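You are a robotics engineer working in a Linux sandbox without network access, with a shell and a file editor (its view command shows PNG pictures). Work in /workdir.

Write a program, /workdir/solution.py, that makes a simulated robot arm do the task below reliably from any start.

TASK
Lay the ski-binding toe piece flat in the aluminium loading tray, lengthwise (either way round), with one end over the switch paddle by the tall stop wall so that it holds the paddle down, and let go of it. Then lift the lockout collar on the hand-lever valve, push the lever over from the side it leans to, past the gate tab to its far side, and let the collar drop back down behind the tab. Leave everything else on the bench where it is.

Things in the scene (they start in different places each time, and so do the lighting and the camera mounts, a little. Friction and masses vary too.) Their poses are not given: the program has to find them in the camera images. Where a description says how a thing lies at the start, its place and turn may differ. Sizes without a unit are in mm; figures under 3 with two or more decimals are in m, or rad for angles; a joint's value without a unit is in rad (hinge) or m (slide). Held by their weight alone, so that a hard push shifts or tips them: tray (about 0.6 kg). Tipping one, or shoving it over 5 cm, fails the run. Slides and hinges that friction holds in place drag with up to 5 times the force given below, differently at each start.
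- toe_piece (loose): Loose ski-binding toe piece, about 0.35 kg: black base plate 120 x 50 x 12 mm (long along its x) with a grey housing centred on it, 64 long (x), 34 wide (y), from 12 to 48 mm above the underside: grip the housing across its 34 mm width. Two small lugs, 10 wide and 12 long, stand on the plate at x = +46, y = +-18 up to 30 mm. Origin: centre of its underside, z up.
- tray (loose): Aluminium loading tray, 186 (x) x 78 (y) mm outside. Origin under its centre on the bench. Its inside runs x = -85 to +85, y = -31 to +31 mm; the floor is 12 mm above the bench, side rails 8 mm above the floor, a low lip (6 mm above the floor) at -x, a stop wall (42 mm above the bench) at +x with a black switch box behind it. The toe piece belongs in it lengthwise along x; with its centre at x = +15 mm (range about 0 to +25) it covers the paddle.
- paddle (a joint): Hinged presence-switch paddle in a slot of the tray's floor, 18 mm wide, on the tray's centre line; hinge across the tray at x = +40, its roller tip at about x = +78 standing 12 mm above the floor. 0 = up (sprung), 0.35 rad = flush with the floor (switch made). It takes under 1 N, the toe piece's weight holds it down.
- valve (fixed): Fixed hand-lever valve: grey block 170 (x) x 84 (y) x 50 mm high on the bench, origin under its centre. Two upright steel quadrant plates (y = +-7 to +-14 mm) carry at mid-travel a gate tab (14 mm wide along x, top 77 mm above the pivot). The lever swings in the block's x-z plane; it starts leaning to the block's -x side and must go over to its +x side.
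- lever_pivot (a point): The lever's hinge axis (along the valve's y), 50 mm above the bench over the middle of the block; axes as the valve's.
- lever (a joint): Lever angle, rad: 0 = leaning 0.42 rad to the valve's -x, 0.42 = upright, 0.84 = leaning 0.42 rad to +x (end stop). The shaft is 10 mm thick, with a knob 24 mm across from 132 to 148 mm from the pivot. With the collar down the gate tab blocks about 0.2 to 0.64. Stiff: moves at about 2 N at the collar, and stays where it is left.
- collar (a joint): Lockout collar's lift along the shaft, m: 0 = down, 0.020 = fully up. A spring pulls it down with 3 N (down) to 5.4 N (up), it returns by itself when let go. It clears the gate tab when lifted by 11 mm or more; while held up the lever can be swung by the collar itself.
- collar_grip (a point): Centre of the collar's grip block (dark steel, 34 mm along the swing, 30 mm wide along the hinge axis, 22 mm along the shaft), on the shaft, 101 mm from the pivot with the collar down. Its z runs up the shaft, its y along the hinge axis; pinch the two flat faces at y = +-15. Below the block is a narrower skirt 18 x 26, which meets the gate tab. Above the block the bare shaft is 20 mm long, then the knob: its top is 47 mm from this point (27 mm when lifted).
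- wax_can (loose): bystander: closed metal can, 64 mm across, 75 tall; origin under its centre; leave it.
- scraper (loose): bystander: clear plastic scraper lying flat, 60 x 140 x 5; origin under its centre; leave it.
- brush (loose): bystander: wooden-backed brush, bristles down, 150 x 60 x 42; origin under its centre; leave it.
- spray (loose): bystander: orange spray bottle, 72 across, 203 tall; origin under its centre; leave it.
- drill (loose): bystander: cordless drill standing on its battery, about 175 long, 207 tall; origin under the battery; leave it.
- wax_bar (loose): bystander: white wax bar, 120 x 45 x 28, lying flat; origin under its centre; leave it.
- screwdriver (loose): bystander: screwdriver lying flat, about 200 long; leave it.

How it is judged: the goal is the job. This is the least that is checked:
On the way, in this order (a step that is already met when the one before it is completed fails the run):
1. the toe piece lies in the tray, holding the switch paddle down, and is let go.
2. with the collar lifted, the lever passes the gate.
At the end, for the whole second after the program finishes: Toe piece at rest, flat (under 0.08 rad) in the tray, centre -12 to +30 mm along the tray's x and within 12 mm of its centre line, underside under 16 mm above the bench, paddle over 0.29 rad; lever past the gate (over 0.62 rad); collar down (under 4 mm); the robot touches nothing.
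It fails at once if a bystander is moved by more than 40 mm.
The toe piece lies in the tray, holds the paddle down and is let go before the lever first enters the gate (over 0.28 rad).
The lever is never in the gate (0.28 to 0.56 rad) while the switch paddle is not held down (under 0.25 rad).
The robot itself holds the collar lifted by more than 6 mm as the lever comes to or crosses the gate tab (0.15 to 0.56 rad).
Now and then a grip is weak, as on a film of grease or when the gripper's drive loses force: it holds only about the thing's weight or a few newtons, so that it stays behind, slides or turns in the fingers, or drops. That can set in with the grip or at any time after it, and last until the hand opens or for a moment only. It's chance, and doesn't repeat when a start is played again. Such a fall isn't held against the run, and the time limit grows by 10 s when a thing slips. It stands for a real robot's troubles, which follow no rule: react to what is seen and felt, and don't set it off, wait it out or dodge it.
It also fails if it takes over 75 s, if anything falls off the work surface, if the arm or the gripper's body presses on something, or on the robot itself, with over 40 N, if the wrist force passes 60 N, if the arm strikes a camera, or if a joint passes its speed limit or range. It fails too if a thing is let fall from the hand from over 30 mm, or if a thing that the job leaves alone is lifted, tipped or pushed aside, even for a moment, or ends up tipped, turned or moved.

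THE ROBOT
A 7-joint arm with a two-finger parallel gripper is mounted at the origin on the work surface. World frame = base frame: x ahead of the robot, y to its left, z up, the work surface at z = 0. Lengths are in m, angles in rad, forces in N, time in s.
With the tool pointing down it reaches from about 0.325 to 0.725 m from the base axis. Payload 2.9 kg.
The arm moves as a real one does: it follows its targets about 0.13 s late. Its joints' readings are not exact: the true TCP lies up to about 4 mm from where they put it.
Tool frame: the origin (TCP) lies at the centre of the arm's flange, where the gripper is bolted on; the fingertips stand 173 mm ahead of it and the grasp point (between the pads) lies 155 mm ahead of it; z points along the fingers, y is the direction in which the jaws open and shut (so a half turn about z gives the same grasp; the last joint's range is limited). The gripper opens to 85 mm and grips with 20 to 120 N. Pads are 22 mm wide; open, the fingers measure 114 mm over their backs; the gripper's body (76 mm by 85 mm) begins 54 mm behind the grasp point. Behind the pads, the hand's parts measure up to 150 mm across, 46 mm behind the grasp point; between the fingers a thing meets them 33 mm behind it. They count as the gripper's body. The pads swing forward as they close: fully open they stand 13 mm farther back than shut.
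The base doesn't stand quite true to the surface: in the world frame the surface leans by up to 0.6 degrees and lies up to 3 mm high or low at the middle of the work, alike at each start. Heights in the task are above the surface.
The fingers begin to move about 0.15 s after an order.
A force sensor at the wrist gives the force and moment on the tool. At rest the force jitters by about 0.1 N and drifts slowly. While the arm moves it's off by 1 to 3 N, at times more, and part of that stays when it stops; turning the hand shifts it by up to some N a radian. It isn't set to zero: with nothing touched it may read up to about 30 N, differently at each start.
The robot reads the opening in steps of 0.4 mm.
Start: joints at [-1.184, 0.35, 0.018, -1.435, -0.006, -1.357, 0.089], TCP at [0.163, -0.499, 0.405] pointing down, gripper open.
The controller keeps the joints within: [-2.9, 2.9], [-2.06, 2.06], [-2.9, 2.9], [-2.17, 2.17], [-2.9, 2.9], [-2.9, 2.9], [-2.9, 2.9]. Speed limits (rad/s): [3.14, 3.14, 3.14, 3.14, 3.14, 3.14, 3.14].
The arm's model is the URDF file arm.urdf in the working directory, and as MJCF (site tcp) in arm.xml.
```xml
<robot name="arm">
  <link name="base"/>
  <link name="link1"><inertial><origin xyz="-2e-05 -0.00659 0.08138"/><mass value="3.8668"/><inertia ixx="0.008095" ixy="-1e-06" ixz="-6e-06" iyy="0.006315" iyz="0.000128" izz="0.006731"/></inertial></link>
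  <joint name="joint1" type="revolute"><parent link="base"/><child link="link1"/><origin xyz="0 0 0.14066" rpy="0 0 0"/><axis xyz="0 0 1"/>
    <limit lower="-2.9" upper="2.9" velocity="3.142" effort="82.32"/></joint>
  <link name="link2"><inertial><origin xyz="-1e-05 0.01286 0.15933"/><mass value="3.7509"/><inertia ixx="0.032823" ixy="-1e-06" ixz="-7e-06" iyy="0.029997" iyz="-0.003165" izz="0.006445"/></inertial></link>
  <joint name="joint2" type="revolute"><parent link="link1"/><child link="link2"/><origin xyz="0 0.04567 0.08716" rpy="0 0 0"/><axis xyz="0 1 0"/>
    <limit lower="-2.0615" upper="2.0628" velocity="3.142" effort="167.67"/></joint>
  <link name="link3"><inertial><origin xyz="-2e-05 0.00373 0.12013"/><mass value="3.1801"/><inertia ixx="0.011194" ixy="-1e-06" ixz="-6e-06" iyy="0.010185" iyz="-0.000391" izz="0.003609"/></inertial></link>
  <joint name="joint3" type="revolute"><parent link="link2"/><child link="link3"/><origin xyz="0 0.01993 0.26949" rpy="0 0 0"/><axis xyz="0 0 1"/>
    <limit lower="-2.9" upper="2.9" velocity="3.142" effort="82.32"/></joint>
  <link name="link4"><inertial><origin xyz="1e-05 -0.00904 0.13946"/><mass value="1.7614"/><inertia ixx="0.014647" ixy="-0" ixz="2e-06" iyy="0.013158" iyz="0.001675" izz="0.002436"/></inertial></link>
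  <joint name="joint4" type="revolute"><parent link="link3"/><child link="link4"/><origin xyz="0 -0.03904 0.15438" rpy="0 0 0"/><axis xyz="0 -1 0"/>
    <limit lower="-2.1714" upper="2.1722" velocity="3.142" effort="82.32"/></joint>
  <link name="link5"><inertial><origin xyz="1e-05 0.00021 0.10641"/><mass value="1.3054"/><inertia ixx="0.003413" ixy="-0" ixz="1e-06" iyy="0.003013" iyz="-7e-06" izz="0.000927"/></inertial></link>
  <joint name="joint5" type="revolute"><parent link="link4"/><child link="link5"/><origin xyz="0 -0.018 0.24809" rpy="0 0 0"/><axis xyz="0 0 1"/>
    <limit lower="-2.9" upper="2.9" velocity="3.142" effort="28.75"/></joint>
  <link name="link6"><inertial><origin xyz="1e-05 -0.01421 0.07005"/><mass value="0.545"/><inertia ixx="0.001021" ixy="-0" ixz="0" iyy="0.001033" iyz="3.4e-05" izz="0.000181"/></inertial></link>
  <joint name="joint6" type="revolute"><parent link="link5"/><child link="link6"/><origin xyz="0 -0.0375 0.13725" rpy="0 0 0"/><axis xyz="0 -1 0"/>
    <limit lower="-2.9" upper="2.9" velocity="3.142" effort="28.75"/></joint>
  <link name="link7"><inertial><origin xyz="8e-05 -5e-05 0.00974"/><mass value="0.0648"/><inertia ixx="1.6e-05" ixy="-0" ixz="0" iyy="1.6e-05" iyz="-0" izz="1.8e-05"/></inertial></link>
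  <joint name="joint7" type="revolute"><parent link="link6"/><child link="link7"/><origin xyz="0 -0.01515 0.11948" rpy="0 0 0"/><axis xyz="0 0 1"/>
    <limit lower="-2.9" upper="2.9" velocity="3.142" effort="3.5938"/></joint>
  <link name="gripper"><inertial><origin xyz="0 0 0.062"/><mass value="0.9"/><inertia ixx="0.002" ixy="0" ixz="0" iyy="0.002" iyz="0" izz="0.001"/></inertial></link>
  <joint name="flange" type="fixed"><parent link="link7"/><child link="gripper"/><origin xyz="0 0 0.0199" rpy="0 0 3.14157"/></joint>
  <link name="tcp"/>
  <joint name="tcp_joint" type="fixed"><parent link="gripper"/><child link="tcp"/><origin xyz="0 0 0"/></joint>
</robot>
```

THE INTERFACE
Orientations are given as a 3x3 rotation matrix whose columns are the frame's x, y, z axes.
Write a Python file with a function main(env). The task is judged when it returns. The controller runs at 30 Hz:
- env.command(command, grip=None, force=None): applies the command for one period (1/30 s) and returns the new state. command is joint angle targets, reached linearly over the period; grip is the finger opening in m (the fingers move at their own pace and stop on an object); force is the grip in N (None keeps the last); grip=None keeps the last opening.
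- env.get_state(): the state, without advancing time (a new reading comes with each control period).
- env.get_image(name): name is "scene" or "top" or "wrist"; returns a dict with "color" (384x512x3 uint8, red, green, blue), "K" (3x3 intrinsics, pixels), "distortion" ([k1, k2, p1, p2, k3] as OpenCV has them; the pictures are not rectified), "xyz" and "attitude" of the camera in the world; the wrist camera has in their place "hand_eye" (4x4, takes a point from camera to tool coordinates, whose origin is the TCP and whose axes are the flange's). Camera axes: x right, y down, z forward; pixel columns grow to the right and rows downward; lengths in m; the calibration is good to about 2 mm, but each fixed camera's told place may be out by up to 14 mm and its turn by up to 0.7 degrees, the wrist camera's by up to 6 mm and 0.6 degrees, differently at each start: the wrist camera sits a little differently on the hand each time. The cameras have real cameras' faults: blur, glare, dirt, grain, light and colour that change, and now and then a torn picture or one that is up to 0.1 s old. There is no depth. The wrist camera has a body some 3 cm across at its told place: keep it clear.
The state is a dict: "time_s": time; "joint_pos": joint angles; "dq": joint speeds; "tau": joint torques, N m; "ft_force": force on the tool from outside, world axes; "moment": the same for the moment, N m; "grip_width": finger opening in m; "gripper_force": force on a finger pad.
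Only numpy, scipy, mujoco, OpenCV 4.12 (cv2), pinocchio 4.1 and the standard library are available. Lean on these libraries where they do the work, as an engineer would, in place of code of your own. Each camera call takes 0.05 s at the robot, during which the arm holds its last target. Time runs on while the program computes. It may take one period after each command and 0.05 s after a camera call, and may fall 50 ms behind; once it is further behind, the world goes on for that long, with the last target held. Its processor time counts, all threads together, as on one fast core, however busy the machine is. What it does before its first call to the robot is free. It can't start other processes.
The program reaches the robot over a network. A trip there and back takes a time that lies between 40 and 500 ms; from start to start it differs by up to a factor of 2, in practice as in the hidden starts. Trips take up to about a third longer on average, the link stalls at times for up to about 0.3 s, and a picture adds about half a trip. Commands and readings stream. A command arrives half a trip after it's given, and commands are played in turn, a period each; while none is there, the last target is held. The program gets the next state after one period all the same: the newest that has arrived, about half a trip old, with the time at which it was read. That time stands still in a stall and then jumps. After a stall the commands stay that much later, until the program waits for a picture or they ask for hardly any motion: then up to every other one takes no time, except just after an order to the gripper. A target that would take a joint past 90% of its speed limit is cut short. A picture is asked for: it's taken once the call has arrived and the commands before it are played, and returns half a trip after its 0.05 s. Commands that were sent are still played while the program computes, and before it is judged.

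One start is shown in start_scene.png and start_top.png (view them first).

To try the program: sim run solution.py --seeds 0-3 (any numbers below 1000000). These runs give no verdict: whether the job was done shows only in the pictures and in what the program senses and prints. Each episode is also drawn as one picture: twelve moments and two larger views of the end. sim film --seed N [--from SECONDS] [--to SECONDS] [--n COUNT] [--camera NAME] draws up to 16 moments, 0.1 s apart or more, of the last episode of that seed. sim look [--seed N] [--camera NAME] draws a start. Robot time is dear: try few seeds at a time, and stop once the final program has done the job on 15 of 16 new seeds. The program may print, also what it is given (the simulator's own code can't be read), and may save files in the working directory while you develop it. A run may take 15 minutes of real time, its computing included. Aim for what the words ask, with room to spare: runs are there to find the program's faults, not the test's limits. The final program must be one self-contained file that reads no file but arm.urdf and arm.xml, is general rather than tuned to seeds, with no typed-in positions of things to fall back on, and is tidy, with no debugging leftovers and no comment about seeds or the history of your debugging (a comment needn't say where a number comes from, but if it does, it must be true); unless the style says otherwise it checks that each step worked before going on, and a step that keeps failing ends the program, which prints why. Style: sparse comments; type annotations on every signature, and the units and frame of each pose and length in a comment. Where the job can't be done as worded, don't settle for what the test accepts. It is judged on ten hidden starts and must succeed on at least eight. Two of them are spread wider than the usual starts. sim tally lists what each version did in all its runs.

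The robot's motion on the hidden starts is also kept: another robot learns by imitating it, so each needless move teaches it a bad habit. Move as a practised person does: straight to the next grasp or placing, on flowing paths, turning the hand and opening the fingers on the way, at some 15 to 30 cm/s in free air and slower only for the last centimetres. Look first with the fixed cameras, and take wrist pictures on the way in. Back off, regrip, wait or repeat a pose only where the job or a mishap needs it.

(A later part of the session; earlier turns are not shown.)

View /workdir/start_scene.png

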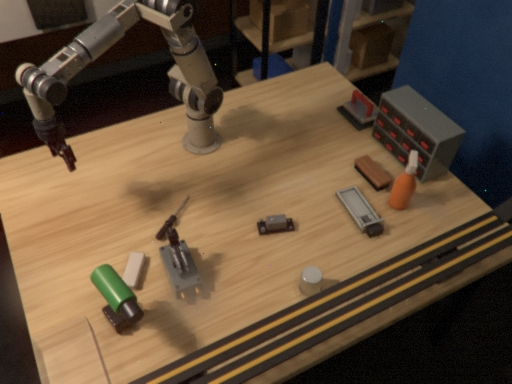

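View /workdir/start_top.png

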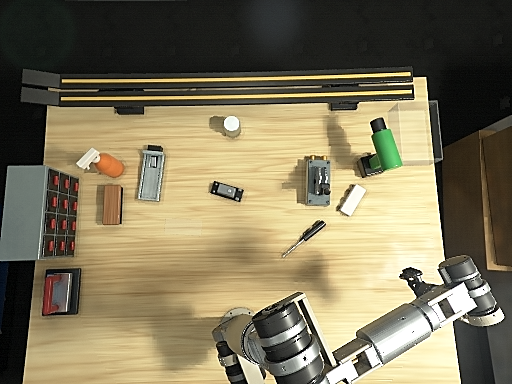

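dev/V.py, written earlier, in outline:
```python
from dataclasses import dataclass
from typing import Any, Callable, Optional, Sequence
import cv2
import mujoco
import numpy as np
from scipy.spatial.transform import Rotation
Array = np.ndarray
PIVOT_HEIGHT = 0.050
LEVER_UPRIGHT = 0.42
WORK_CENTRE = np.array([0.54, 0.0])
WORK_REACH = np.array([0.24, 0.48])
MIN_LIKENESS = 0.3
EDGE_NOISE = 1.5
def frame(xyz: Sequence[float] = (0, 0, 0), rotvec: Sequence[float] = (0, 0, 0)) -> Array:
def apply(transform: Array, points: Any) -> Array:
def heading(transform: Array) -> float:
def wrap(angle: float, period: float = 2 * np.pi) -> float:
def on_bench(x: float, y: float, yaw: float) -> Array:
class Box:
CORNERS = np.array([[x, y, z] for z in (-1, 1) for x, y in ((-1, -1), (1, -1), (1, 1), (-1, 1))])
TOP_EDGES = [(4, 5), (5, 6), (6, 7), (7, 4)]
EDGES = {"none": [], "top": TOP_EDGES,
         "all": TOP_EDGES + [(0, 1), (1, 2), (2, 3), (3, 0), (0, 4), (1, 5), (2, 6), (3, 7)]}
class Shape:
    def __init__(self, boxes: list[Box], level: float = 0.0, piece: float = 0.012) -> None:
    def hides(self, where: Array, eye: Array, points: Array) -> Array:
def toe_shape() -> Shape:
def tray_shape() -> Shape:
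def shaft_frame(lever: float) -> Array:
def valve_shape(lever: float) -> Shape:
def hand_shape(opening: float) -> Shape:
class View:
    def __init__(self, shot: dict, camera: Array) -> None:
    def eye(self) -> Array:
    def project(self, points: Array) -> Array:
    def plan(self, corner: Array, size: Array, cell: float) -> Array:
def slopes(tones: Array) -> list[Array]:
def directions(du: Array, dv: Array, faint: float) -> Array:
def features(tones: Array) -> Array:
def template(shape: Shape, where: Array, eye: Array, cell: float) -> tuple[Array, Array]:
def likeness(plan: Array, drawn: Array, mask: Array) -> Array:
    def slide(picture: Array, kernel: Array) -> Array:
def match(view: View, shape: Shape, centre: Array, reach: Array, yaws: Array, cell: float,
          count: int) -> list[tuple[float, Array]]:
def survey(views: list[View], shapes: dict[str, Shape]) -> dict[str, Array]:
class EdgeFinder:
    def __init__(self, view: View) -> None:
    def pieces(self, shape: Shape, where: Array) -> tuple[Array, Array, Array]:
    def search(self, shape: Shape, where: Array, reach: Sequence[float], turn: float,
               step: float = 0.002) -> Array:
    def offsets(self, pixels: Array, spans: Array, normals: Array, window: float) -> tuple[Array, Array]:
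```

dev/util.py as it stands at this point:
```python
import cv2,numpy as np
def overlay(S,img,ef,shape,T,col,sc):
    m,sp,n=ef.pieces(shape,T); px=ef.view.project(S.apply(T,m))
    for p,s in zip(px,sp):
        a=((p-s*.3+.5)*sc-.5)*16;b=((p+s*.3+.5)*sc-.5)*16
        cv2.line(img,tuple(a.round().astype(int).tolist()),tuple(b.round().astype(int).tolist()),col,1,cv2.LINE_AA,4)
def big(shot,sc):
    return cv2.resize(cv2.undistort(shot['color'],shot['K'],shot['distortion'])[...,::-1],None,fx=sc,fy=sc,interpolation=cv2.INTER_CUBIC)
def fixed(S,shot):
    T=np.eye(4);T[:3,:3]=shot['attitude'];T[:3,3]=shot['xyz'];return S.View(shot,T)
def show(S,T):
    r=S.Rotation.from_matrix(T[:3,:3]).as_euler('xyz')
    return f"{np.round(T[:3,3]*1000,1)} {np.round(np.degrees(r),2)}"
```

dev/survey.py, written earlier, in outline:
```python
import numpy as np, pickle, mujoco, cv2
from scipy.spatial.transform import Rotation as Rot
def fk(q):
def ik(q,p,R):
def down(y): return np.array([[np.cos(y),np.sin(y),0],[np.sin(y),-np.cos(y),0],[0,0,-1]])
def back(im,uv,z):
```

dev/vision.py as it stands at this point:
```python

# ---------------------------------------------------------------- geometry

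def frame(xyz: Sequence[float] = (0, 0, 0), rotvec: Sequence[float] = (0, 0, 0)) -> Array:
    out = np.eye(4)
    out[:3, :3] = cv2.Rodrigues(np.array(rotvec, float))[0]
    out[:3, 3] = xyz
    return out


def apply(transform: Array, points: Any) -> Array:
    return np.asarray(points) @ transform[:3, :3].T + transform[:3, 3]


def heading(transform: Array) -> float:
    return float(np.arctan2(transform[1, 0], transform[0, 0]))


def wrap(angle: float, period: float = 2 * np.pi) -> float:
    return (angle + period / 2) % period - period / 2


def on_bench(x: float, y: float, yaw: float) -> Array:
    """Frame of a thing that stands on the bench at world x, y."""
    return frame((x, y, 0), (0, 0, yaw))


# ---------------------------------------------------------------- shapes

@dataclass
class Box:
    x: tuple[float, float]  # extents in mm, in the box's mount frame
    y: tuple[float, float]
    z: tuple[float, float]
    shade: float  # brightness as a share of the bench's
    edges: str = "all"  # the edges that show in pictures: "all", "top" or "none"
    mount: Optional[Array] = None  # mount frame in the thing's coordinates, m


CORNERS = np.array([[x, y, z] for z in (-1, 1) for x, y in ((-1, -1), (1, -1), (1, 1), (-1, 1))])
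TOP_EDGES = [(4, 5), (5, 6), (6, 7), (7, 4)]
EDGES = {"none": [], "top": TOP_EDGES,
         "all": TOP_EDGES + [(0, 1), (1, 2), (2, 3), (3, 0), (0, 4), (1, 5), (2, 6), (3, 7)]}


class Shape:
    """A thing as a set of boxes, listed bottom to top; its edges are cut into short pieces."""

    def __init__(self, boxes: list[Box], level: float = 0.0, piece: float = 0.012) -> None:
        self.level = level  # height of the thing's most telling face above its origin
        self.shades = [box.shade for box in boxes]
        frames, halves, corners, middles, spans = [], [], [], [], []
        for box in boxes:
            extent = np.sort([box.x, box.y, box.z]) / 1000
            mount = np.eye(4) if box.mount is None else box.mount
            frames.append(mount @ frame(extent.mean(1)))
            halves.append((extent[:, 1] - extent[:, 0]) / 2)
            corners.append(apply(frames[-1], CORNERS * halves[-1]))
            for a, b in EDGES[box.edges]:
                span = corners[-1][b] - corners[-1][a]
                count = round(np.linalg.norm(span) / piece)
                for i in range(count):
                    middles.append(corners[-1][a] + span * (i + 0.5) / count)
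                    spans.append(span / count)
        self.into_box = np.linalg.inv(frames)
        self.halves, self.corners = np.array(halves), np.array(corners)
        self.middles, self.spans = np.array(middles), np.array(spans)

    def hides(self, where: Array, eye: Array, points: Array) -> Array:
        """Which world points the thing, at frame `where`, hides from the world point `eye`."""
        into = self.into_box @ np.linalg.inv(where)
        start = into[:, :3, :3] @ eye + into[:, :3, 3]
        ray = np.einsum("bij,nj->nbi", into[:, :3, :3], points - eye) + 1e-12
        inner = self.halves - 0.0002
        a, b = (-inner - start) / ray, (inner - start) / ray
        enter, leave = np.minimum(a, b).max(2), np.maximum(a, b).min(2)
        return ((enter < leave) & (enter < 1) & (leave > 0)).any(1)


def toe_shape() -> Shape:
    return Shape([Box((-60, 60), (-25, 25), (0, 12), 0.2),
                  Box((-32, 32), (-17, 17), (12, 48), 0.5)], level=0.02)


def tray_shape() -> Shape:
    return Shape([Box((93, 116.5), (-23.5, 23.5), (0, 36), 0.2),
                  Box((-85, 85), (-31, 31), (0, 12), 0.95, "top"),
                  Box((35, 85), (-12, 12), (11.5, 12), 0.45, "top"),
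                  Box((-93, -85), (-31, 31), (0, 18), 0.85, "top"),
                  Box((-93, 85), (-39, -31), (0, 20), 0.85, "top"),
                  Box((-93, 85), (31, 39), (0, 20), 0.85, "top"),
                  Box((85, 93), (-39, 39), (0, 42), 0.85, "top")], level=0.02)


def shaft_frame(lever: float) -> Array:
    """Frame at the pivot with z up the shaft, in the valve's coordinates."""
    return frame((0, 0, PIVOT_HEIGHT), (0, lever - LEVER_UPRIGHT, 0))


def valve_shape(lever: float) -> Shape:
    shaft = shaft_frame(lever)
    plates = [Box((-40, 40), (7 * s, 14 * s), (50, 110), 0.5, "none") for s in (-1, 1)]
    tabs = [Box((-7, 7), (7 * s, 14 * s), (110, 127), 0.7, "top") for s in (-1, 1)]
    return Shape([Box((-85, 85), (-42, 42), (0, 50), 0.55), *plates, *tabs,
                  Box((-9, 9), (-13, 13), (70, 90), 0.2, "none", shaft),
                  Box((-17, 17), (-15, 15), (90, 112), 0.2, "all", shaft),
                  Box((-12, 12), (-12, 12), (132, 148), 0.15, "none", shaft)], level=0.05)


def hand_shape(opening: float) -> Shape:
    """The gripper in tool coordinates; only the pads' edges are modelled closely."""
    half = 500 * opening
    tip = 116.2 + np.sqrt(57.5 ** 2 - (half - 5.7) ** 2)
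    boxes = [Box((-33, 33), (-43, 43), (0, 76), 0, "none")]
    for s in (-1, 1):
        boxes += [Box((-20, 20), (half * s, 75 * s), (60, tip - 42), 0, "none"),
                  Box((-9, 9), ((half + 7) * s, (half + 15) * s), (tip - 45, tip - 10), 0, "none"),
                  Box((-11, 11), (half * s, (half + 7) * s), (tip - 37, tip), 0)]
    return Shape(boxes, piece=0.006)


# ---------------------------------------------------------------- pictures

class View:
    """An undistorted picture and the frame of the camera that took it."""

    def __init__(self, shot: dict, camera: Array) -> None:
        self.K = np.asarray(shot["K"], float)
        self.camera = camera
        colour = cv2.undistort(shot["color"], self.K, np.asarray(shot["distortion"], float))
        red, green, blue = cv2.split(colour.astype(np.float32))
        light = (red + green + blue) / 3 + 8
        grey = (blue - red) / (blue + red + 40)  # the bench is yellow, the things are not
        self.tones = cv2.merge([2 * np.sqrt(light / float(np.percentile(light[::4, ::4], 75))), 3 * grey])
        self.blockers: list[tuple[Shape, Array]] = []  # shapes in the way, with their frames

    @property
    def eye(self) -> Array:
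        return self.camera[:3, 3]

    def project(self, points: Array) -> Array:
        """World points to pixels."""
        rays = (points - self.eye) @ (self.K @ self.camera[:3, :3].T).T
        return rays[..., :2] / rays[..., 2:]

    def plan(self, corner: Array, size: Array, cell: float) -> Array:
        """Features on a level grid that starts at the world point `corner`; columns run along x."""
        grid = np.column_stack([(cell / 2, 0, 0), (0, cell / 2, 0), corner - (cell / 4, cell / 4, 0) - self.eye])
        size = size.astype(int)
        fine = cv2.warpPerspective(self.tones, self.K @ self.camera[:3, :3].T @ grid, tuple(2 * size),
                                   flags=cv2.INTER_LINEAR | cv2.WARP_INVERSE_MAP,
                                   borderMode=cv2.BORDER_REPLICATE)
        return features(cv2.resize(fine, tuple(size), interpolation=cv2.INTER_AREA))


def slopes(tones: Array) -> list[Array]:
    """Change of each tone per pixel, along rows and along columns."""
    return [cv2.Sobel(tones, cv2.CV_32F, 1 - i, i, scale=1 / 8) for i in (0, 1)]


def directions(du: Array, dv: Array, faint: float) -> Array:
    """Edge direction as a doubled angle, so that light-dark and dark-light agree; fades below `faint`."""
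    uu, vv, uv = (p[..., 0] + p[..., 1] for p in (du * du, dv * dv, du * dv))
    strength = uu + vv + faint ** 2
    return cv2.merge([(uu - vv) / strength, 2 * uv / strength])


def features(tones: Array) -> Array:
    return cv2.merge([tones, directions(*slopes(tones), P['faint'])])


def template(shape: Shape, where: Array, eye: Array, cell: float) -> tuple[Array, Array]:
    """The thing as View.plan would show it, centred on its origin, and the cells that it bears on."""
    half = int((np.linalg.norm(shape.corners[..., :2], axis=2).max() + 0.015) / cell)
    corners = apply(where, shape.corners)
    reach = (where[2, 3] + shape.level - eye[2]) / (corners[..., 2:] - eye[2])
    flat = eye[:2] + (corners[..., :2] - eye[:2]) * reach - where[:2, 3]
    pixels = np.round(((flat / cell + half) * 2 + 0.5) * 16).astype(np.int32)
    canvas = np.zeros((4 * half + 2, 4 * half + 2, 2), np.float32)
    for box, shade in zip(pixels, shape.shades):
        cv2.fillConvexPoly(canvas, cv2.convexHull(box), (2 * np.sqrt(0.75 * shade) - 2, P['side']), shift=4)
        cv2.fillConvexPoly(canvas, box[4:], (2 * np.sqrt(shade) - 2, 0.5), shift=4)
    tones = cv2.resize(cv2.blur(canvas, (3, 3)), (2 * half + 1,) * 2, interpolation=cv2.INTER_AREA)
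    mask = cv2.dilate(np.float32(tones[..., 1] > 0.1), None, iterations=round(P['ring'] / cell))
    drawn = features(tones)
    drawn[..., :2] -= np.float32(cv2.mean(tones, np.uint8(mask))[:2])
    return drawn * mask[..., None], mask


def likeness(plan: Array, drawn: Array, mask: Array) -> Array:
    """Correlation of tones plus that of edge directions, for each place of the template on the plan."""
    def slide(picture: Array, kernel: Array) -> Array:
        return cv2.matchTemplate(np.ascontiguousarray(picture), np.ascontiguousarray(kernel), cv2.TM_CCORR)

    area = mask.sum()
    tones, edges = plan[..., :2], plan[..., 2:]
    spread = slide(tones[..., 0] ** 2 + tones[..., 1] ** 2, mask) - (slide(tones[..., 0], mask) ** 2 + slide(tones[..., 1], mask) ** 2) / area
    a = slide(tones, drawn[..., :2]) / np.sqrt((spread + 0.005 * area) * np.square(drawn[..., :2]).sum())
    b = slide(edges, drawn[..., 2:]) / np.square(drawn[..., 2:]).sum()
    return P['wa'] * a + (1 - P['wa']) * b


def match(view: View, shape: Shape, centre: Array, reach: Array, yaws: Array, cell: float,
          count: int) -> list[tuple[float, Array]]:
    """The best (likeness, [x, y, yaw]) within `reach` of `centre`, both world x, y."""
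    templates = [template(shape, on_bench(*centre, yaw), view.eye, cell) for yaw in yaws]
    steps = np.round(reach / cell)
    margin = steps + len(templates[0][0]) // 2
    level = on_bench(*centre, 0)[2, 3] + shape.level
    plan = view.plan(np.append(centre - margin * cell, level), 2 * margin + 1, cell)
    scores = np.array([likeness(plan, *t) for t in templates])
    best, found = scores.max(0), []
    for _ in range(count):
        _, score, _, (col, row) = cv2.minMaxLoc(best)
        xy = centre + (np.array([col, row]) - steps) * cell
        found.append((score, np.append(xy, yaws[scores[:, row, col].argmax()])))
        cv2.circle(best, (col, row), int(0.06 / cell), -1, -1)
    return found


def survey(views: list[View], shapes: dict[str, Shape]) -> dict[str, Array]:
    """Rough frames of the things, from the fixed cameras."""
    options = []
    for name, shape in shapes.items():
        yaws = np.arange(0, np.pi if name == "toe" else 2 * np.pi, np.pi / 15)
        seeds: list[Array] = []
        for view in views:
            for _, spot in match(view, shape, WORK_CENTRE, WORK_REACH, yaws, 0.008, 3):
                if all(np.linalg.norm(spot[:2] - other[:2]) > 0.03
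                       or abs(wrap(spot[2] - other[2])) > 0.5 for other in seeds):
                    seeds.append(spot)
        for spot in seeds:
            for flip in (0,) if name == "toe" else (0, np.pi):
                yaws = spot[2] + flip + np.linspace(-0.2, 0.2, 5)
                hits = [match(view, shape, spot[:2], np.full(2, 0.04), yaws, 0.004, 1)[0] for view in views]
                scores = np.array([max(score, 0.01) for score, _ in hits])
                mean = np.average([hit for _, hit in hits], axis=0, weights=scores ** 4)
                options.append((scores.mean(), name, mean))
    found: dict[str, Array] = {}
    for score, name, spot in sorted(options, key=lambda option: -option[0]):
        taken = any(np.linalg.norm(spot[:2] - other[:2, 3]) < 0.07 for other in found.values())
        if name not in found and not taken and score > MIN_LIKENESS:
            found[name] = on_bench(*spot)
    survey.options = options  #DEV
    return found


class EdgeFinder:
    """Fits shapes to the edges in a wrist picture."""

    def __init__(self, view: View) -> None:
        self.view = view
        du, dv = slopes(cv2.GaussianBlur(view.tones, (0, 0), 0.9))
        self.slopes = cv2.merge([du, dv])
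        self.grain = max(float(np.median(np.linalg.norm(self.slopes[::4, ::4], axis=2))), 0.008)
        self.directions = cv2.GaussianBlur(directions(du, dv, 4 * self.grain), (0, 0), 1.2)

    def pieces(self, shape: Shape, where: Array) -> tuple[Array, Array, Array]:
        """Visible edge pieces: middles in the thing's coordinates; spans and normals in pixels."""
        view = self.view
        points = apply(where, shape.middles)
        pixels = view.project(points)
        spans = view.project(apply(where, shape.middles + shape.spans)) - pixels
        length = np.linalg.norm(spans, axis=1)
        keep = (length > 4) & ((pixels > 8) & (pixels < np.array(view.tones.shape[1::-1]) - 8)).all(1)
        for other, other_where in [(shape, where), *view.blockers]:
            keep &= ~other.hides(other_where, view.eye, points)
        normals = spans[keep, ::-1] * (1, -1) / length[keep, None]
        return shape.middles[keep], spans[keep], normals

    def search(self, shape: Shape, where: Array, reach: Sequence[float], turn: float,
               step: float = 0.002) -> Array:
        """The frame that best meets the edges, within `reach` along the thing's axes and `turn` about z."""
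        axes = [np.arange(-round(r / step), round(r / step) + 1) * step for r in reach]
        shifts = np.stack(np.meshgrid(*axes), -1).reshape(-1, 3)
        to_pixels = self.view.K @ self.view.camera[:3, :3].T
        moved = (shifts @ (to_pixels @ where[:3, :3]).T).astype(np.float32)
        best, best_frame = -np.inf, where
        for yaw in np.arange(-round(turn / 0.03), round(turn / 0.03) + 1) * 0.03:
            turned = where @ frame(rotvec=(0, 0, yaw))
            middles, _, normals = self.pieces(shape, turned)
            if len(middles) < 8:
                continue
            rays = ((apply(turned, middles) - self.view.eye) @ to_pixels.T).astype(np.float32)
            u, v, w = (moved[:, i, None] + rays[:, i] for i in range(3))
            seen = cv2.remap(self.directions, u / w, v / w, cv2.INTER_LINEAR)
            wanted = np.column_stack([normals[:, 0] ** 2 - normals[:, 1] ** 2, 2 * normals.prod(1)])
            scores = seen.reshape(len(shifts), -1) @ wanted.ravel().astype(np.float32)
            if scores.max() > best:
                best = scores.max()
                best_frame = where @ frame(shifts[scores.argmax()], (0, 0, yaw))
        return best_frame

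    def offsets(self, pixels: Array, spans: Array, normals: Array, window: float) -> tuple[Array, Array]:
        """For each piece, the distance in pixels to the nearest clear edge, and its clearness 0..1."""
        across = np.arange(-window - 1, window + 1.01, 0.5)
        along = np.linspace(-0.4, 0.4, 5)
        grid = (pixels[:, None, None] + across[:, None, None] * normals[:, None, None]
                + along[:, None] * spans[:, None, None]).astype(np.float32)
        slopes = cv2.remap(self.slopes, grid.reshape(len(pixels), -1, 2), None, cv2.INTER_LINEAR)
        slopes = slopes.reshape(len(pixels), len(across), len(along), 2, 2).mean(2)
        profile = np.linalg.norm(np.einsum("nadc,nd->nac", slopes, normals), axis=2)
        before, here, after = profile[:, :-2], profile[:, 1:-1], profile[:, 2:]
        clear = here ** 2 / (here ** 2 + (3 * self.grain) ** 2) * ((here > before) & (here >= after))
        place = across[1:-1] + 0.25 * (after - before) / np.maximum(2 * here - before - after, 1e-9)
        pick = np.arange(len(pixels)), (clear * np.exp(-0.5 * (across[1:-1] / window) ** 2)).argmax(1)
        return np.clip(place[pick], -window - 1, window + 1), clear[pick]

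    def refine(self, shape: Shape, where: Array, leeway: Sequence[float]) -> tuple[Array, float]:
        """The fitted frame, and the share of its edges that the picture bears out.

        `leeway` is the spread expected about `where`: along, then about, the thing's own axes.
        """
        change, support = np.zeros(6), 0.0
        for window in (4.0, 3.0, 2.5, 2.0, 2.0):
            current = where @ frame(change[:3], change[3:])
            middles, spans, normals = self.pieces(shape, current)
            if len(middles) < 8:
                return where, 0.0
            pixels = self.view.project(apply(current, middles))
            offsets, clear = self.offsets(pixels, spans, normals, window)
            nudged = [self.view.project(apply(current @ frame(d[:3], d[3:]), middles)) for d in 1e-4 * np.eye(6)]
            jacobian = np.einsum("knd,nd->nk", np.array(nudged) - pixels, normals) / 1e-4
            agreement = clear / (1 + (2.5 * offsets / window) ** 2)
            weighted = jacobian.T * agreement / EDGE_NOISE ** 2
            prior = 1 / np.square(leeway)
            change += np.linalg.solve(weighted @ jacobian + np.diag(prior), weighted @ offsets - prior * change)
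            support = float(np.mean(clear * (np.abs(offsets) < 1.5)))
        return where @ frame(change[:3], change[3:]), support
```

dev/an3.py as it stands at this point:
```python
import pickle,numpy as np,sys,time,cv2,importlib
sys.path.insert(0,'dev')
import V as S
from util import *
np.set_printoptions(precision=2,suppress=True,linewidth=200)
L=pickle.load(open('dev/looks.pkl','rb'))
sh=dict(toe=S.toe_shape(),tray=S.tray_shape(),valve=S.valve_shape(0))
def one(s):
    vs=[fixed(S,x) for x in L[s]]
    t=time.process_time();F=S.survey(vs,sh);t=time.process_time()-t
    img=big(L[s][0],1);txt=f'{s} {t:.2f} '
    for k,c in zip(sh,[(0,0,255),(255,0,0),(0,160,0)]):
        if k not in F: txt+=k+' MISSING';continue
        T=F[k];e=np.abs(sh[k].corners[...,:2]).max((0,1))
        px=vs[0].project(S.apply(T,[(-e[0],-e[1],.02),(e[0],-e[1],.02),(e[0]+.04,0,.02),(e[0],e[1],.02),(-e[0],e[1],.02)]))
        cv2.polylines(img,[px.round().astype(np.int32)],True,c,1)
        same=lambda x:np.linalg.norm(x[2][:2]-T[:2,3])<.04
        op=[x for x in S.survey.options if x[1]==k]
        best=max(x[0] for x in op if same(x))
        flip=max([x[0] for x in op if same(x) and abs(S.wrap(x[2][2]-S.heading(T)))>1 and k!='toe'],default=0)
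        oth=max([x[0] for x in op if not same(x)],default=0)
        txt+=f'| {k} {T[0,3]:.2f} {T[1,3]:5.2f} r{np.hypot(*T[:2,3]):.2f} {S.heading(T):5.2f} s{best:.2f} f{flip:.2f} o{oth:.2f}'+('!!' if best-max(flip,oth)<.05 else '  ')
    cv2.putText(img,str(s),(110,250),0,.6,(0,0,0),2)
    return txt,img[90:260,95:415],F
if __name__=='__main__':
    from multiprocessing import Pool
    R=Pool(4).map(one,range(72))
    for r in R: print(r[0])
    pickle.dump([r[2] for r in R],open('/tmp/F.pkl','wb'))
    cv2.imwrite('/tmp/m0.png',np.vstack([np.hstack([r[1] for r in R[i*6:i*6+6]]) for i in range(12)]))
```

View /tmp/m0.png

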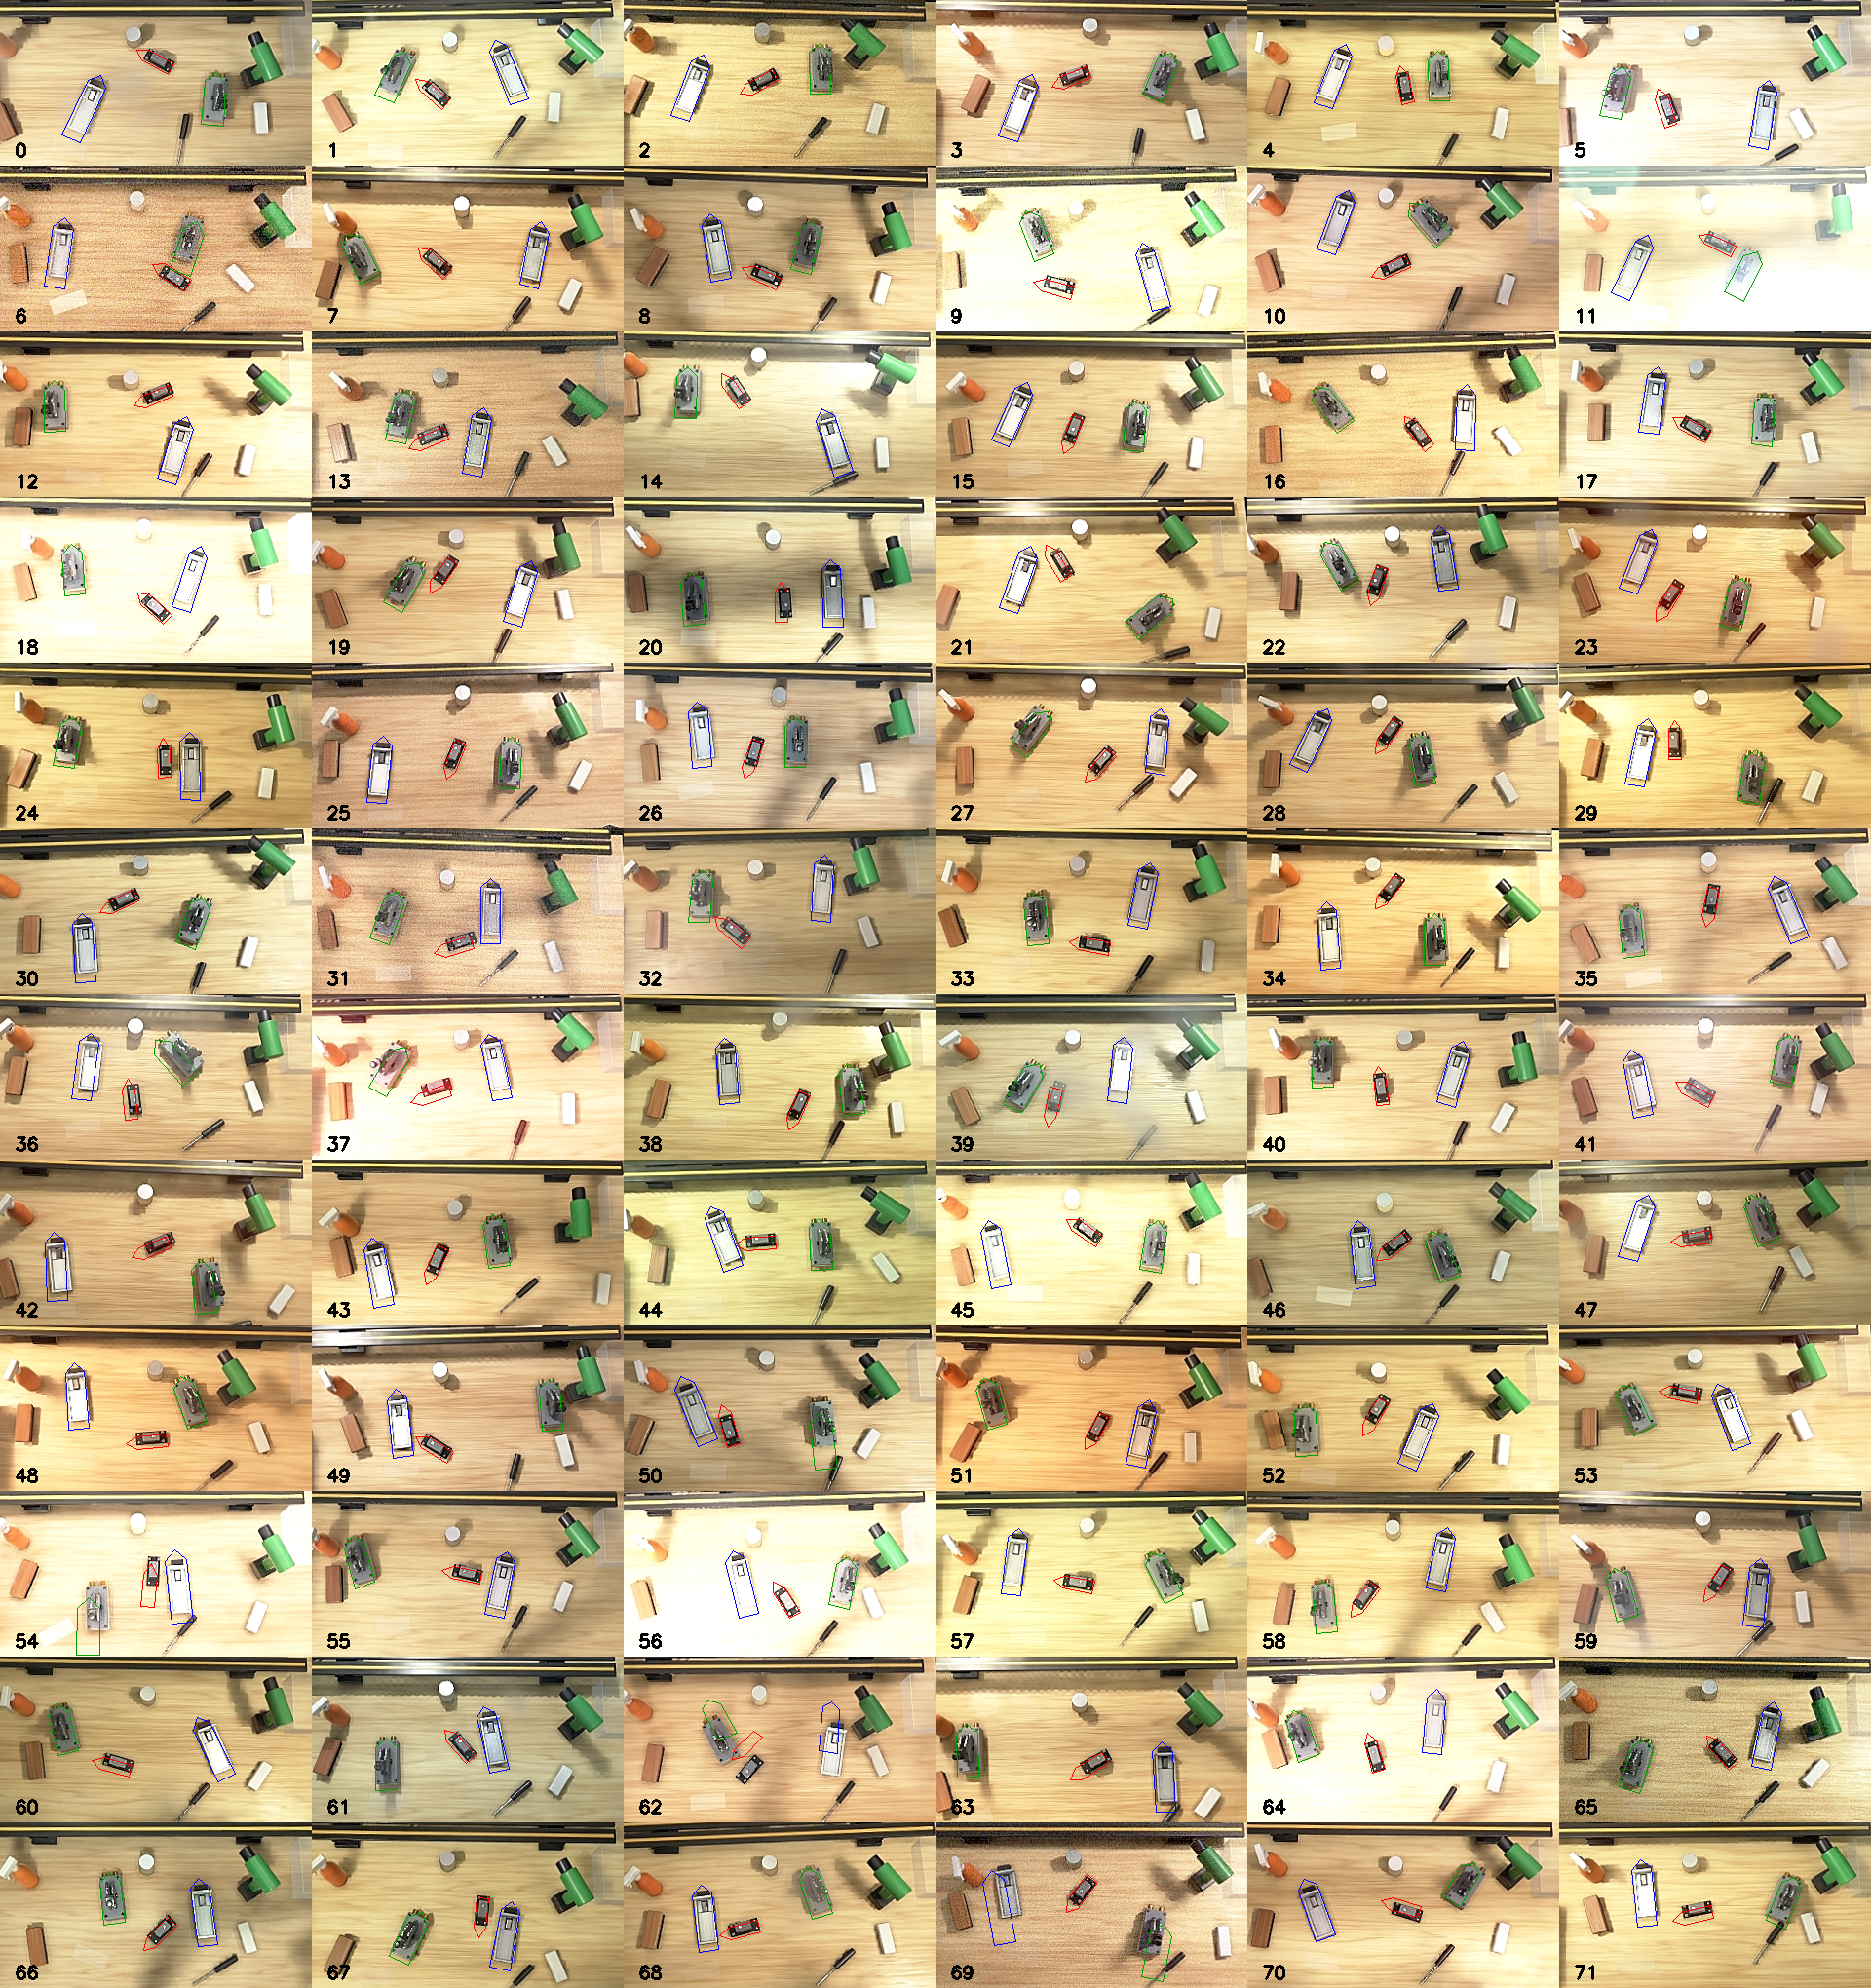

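```bash
cd /workdir; python - <<'E'
s=open('dev/vision.py').read()
a=s.index('def survey(');b=s.index('    found: dict[str, Array] = {}')
s=s[:a]+'''def survey(views: list[View], shapes: dict[str, Shape]) -> dict[str, Array]:
    """Rough frames of the things, from the fixed cameras."""
    options = []
    for name, shape in shapes.items():
        yaws = np.arange(0, np.pi if name == "toe" else 2 * np.pi, np.pi / 12)
        leads: list[Array] = []
        for view in views:
            hits = match(view, shape, WORK_CENTRE, WORK_REACH, yaws, 0.008, 3)
            for score, spot in hits:
                known = any(np.linalg.norm(spot[:2] - lead[:2]) < 0.03 and abs(wrap(spot[2] - lead[2])) < 0.3
                            for lead in leads)
                if score > 0.8 * hits[0][0] and not known:
                    leads.append(spot)
        for lead in leads:
            for flip in (0, np.pi) if name == "valve" else (0,):
                yaws = lead[2] + flip + np.linspace(-0.2, 0.2, 5)
                hits = [match(view, shape, lead[:2], np.full(2, 0.05), yaws, 0.004, 1)[0] for view in views]
                scores = np.array([max(score, 0.01) for score, _ in hits])
                trust = [(score / np.linalg.norm(view.eye)) ** 4 for score, view in zip(scores, views)]
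                options.append((scores.mean(), name, np.average([spot for _, spot in hits], 0, trust)))
'''+s[b:]
open('dev/vision.py','w').write(s)
E
cat dev/head.py dev/const.py dev/vision.py > dev/V.py; cp /tmp/F.pkl /tmp/F0.pkl; OMP_NUM_THREADS=1 python dev/an3.py | grep -E '!!|MISS|^[0-3] '
cat > dev/an4.py <<'E'
import pickle,numpy as np,sys,cv2
sys.path.insert(0,'dev')
import V as S
from util import *
np.set_printoptions(precision=3,suppress=True,linewidth=200)
L=pickle.load(open('dev/looks.pkl','rb'));F=pickle.load(open('/tmp/F.pkl','rb'));F0=pickle.load(open('/tmp/F0.pkl','rb'))
sh=dict(toe=S.toe_shape(),tray=S.tray_shape(),valve=S.valve_shape(0));rows=[]
for s in range(72):
    v=fixed(S,L[s][0]);G={}
    for k in sh:
        if np.linalg.norm(F[s][k][:2,3]-F0[s][k][:2,3])>.03 or abs(S.wrap(S.heading(F[s][k])-S.heading(F0[s][k]),np.pi if k=='toe' else 2*np.pi))>.2: print('changed',s,k)
        sc,p=S.match(v,sh[k],F[s][k][:2,3],np.full(2,.07),S.heading(F[s][k])+np.linspace(-.15,.15,7),.003,1)[0];G[k]=S.on_bench(*p)
    knob=S.apply(G['valve']@S.shaft_frame(0),(0,0,.14));k=S.apply(np.linalg.inv(G['toe']),knob);t=S.apply(np.linalg.inv(G['valve']),G['toe'][:3,3])
    rows.append((np.hypot(*k[:2]),s,k[:2],t[:2]))
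for r in sorted(rows,key=lambda r:r[0])[:10]: print(r)
E
python dev/an4.py
python - <<'E'
import sys;sys.path.insert(0,'/workdir/dev')
import os;os.chdir('/workdir')
from survey import *
for z in (.2,.31,.33,.4):
  q=np.array([0,.5,.02,-1.2,0,-1.4,0]);o=[]
  for r in np.arange(.55,.81,.01):
    q=ik(q,np.array([r,0,z]),down(0));o.append((round(float(r),2),round(float(q[3]),2)))
  print(z,o[12:])
  q=np.array([0,.5,.02,-1.2,0,-1.4,0]);print([(r,round(float((q:=ik(q,np.array([r,0,z]),down(0)))[3]),2)) for r in (.5,.45,.4,.37,.35,.33)])
E
```

```text
0 0.60 | toe 0.67 -0.09 r0.67  1.05 s0.76 f0.00 o0.00  | tray 0.48  0.21 r0.52 -0.42 s0.67 f0.00 o0.00  | valve 0.50 -0.30 r0.58 -0.10 s0.65 f0.50 o0.00  
1 0.67 | toe 0.55  0.07 r0.56  0.79 s0.71 f0.00 o0.00  | tray 0.62 -0.24 r0.67  0.36 s0.74 f0.00 o0.00  | valve 0.62  0.23 r0.67 -0.42 s0.62 f0.50 o0.32  
2 0.65 | toe 0.60 -0.01 r0.60  2.09 s0.74 f0.00 o0.00  | tray 0.56  0.28 r0.62 -0.36 s0.72 f0.00 o0.00  | valve 0.63 -0.24 r0.68  0.00 s0.59 f0.42 o0.36  
3 0.58 | toe 0.59  0.04 r0.59  1.93 s0.68 f0.00 o0.00  | tray 0.45  0.26 r0.52 -0.36 s0.69 f0.00 o0.00  | valve 0.58 -0.30 r0.65 -0.36 s0.63 f0.45 o0.36  
5 0.81 | toe 0.47  0.12 r0.48  0.36 s0.72 f0.00 o0.00  | tray 0.44 -0.27 r0.51 -0.16 s0.77 f0.00 o0.00  | valve 0.54  0.32 r0.62 -0.16 s0.48 f0.32 o0.44!!
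6 0.64 | toe 0.50 -0.13 r0.52  1.05 s0.46 f0.00 o0.46!!| tray 0.57  0.31 r0.65 -0.10 s0.64 f0.00 o0.31  | valve 0.62 -0.18 r0.65 -0.30 s0.54 f0.43 o0.00  
50 0.75 | toe 0.53  0.13 r0.55  0.36 s0.51 f0.00 o0.51!!| tray 0.59  0.25 r0.64  0.42 s0.56 f0.00 o0.53!!| valve 0.48 -0.22 r0.53  0.07 s0.43 f0.37 o0.41!!
54 0.78 | toe 0.56 -0.04 r0.56 -0.10 s0.52 f0.00 o0.49!!| tray 0.55 -0.15 r0.57  0.10 s0.47 f0.00 o0.42!!| valve 0.40  0.18 r0.44  0.00 s0.38 f0.29 o0.38!!
62 0.85 | toe 0.43  0.06 r0.43  2.46 s0.45 f0.00 o0.41!!| tray 0.47 -0.29 r0.55 -0.21 s0.47 f0.00 o0.40  | valve 0.53  0.18 r0.56  0.44 s0.46 f0.33 o0.33  
69 0.80 | toe 0.61  0.00 r0.61  2.46 s0.53 f0.00 o0.49!!| tray 0.60  0.29 r0.67  0.16 s0.52 f0.00 o0.49!!| valve 0.43 -0.28 r0.51 -0.17 s0.42 f0.34 o0.37!!
changed 69 toe
(np.float64(0.09929497285042725), 6, array([ 0.02 , -0.097]), array([-0.156,  0.002]))
(np.float64(0.1238130638725713), 22, array([ 0.033, -0.119]), array([-0.121, -0.106]))
(np.float64(0.14011419483621498), 13, array([ 0.12 , -0.072]), array([-0.052, -0.14 ]))
(np.float64(0.1459111681637271), 4, array([-0.038, -0.141]), array([-0.035,  0.144]))
(np.float64(0.1520797516327886), 39, array([ 0.043, -0.146]), array([ 0.022, -0.13 ]))
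(np.float64(0.15334447510778781), 32, array([0.151, 0.024]), array([-0.139, -0.13 ]))
(np.float64(0.16333635128642163), 8, array([-0.12 , -0.111]), array([-0.149,  0.135]))
(np.float64(0.16640663749967152), 26, array([-0.025,  0.165]), array([-0.047,  0.166]))
(np.float64(0.16645169743109356), 9, array([ 0.103, -0.131]), array([-0.224,  0.001]))
(np.float64(0.1677194208098702), 62, array([ 0.106, -0.13 ]), array([-0.135, -0.148]))
0.2 [(0.67, -1.16), (0.68, -1.12), (0.69, -1.07), (0.7, -1.02), (0.71, -0.97), (0.72, -0.91), (0.73, -0.86), (0.74, -0.8), (0.75, -0.73), (0.76, -0.66), (0.77, -0.57), (0.78, -0.48), (0.79, -0.36), (0.8, -0.17)]
[(0.5, -1.78), (0.45, -1.94), (0.4, -2.08), (0.37, -2.16), (0.35, -2.22), (0.33, -2.27)]
0.31 [(0.67, -1.04), (0.68, -0.99), (0.69, -0.94), (0.7, -0.88), (0.71, -0.82), (0.72, -0.76), (0.73, -0.7), (0.74, -0.62), (0.75, -0.54), (0.76, -0.44), (0.77, -0.31), (0.78, -0.02), (0.79, 0.46), (0.8, 0.46)]
[(0.5, -1.67), (0.45, -1.82), (0.4, -1.95), (0.37, -2.03), (0.35, -2.08), (0.33, -2.13)]
0.33 [(0.67, -1.0), (0.68, -0.95), (0.69, -0.9), (0.7, -0.84), (0.71, -0.78), (0.72, -0.72), (0.73, -0.65), (0.74, -0.57), (0.75, -0.48), (0.76, -0.36), (0.77, -0.19), (0.78, 0.21), (0.79, -0.06), (0.8, 0.42)]
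[(0.5, -1.64), (0.45, -1.79), (0.4, -1.92), (0.37, -2.0), (0.35, -2.05), (0.33, -2.1)]
0.4 [(0.67, -0.85), (0.68, -0.8), (0.69, -0.74), (0.7, -0.67), (0.71, -0.6), (0.72, -0.51), (0.73, -0.41), (0.74, -0.28), (0.75, -0.03), (0.76, -0.76), (0.77, -0.76), (0.78, -2.56), (0.79, -0.18), (0.8, -0.36)]
[(0.5, -1.52), (0.45, -1.67), (0.4, -1.8), (0.37, -1.87), (0.35, -1.92), (0.33, -1.96)]
```

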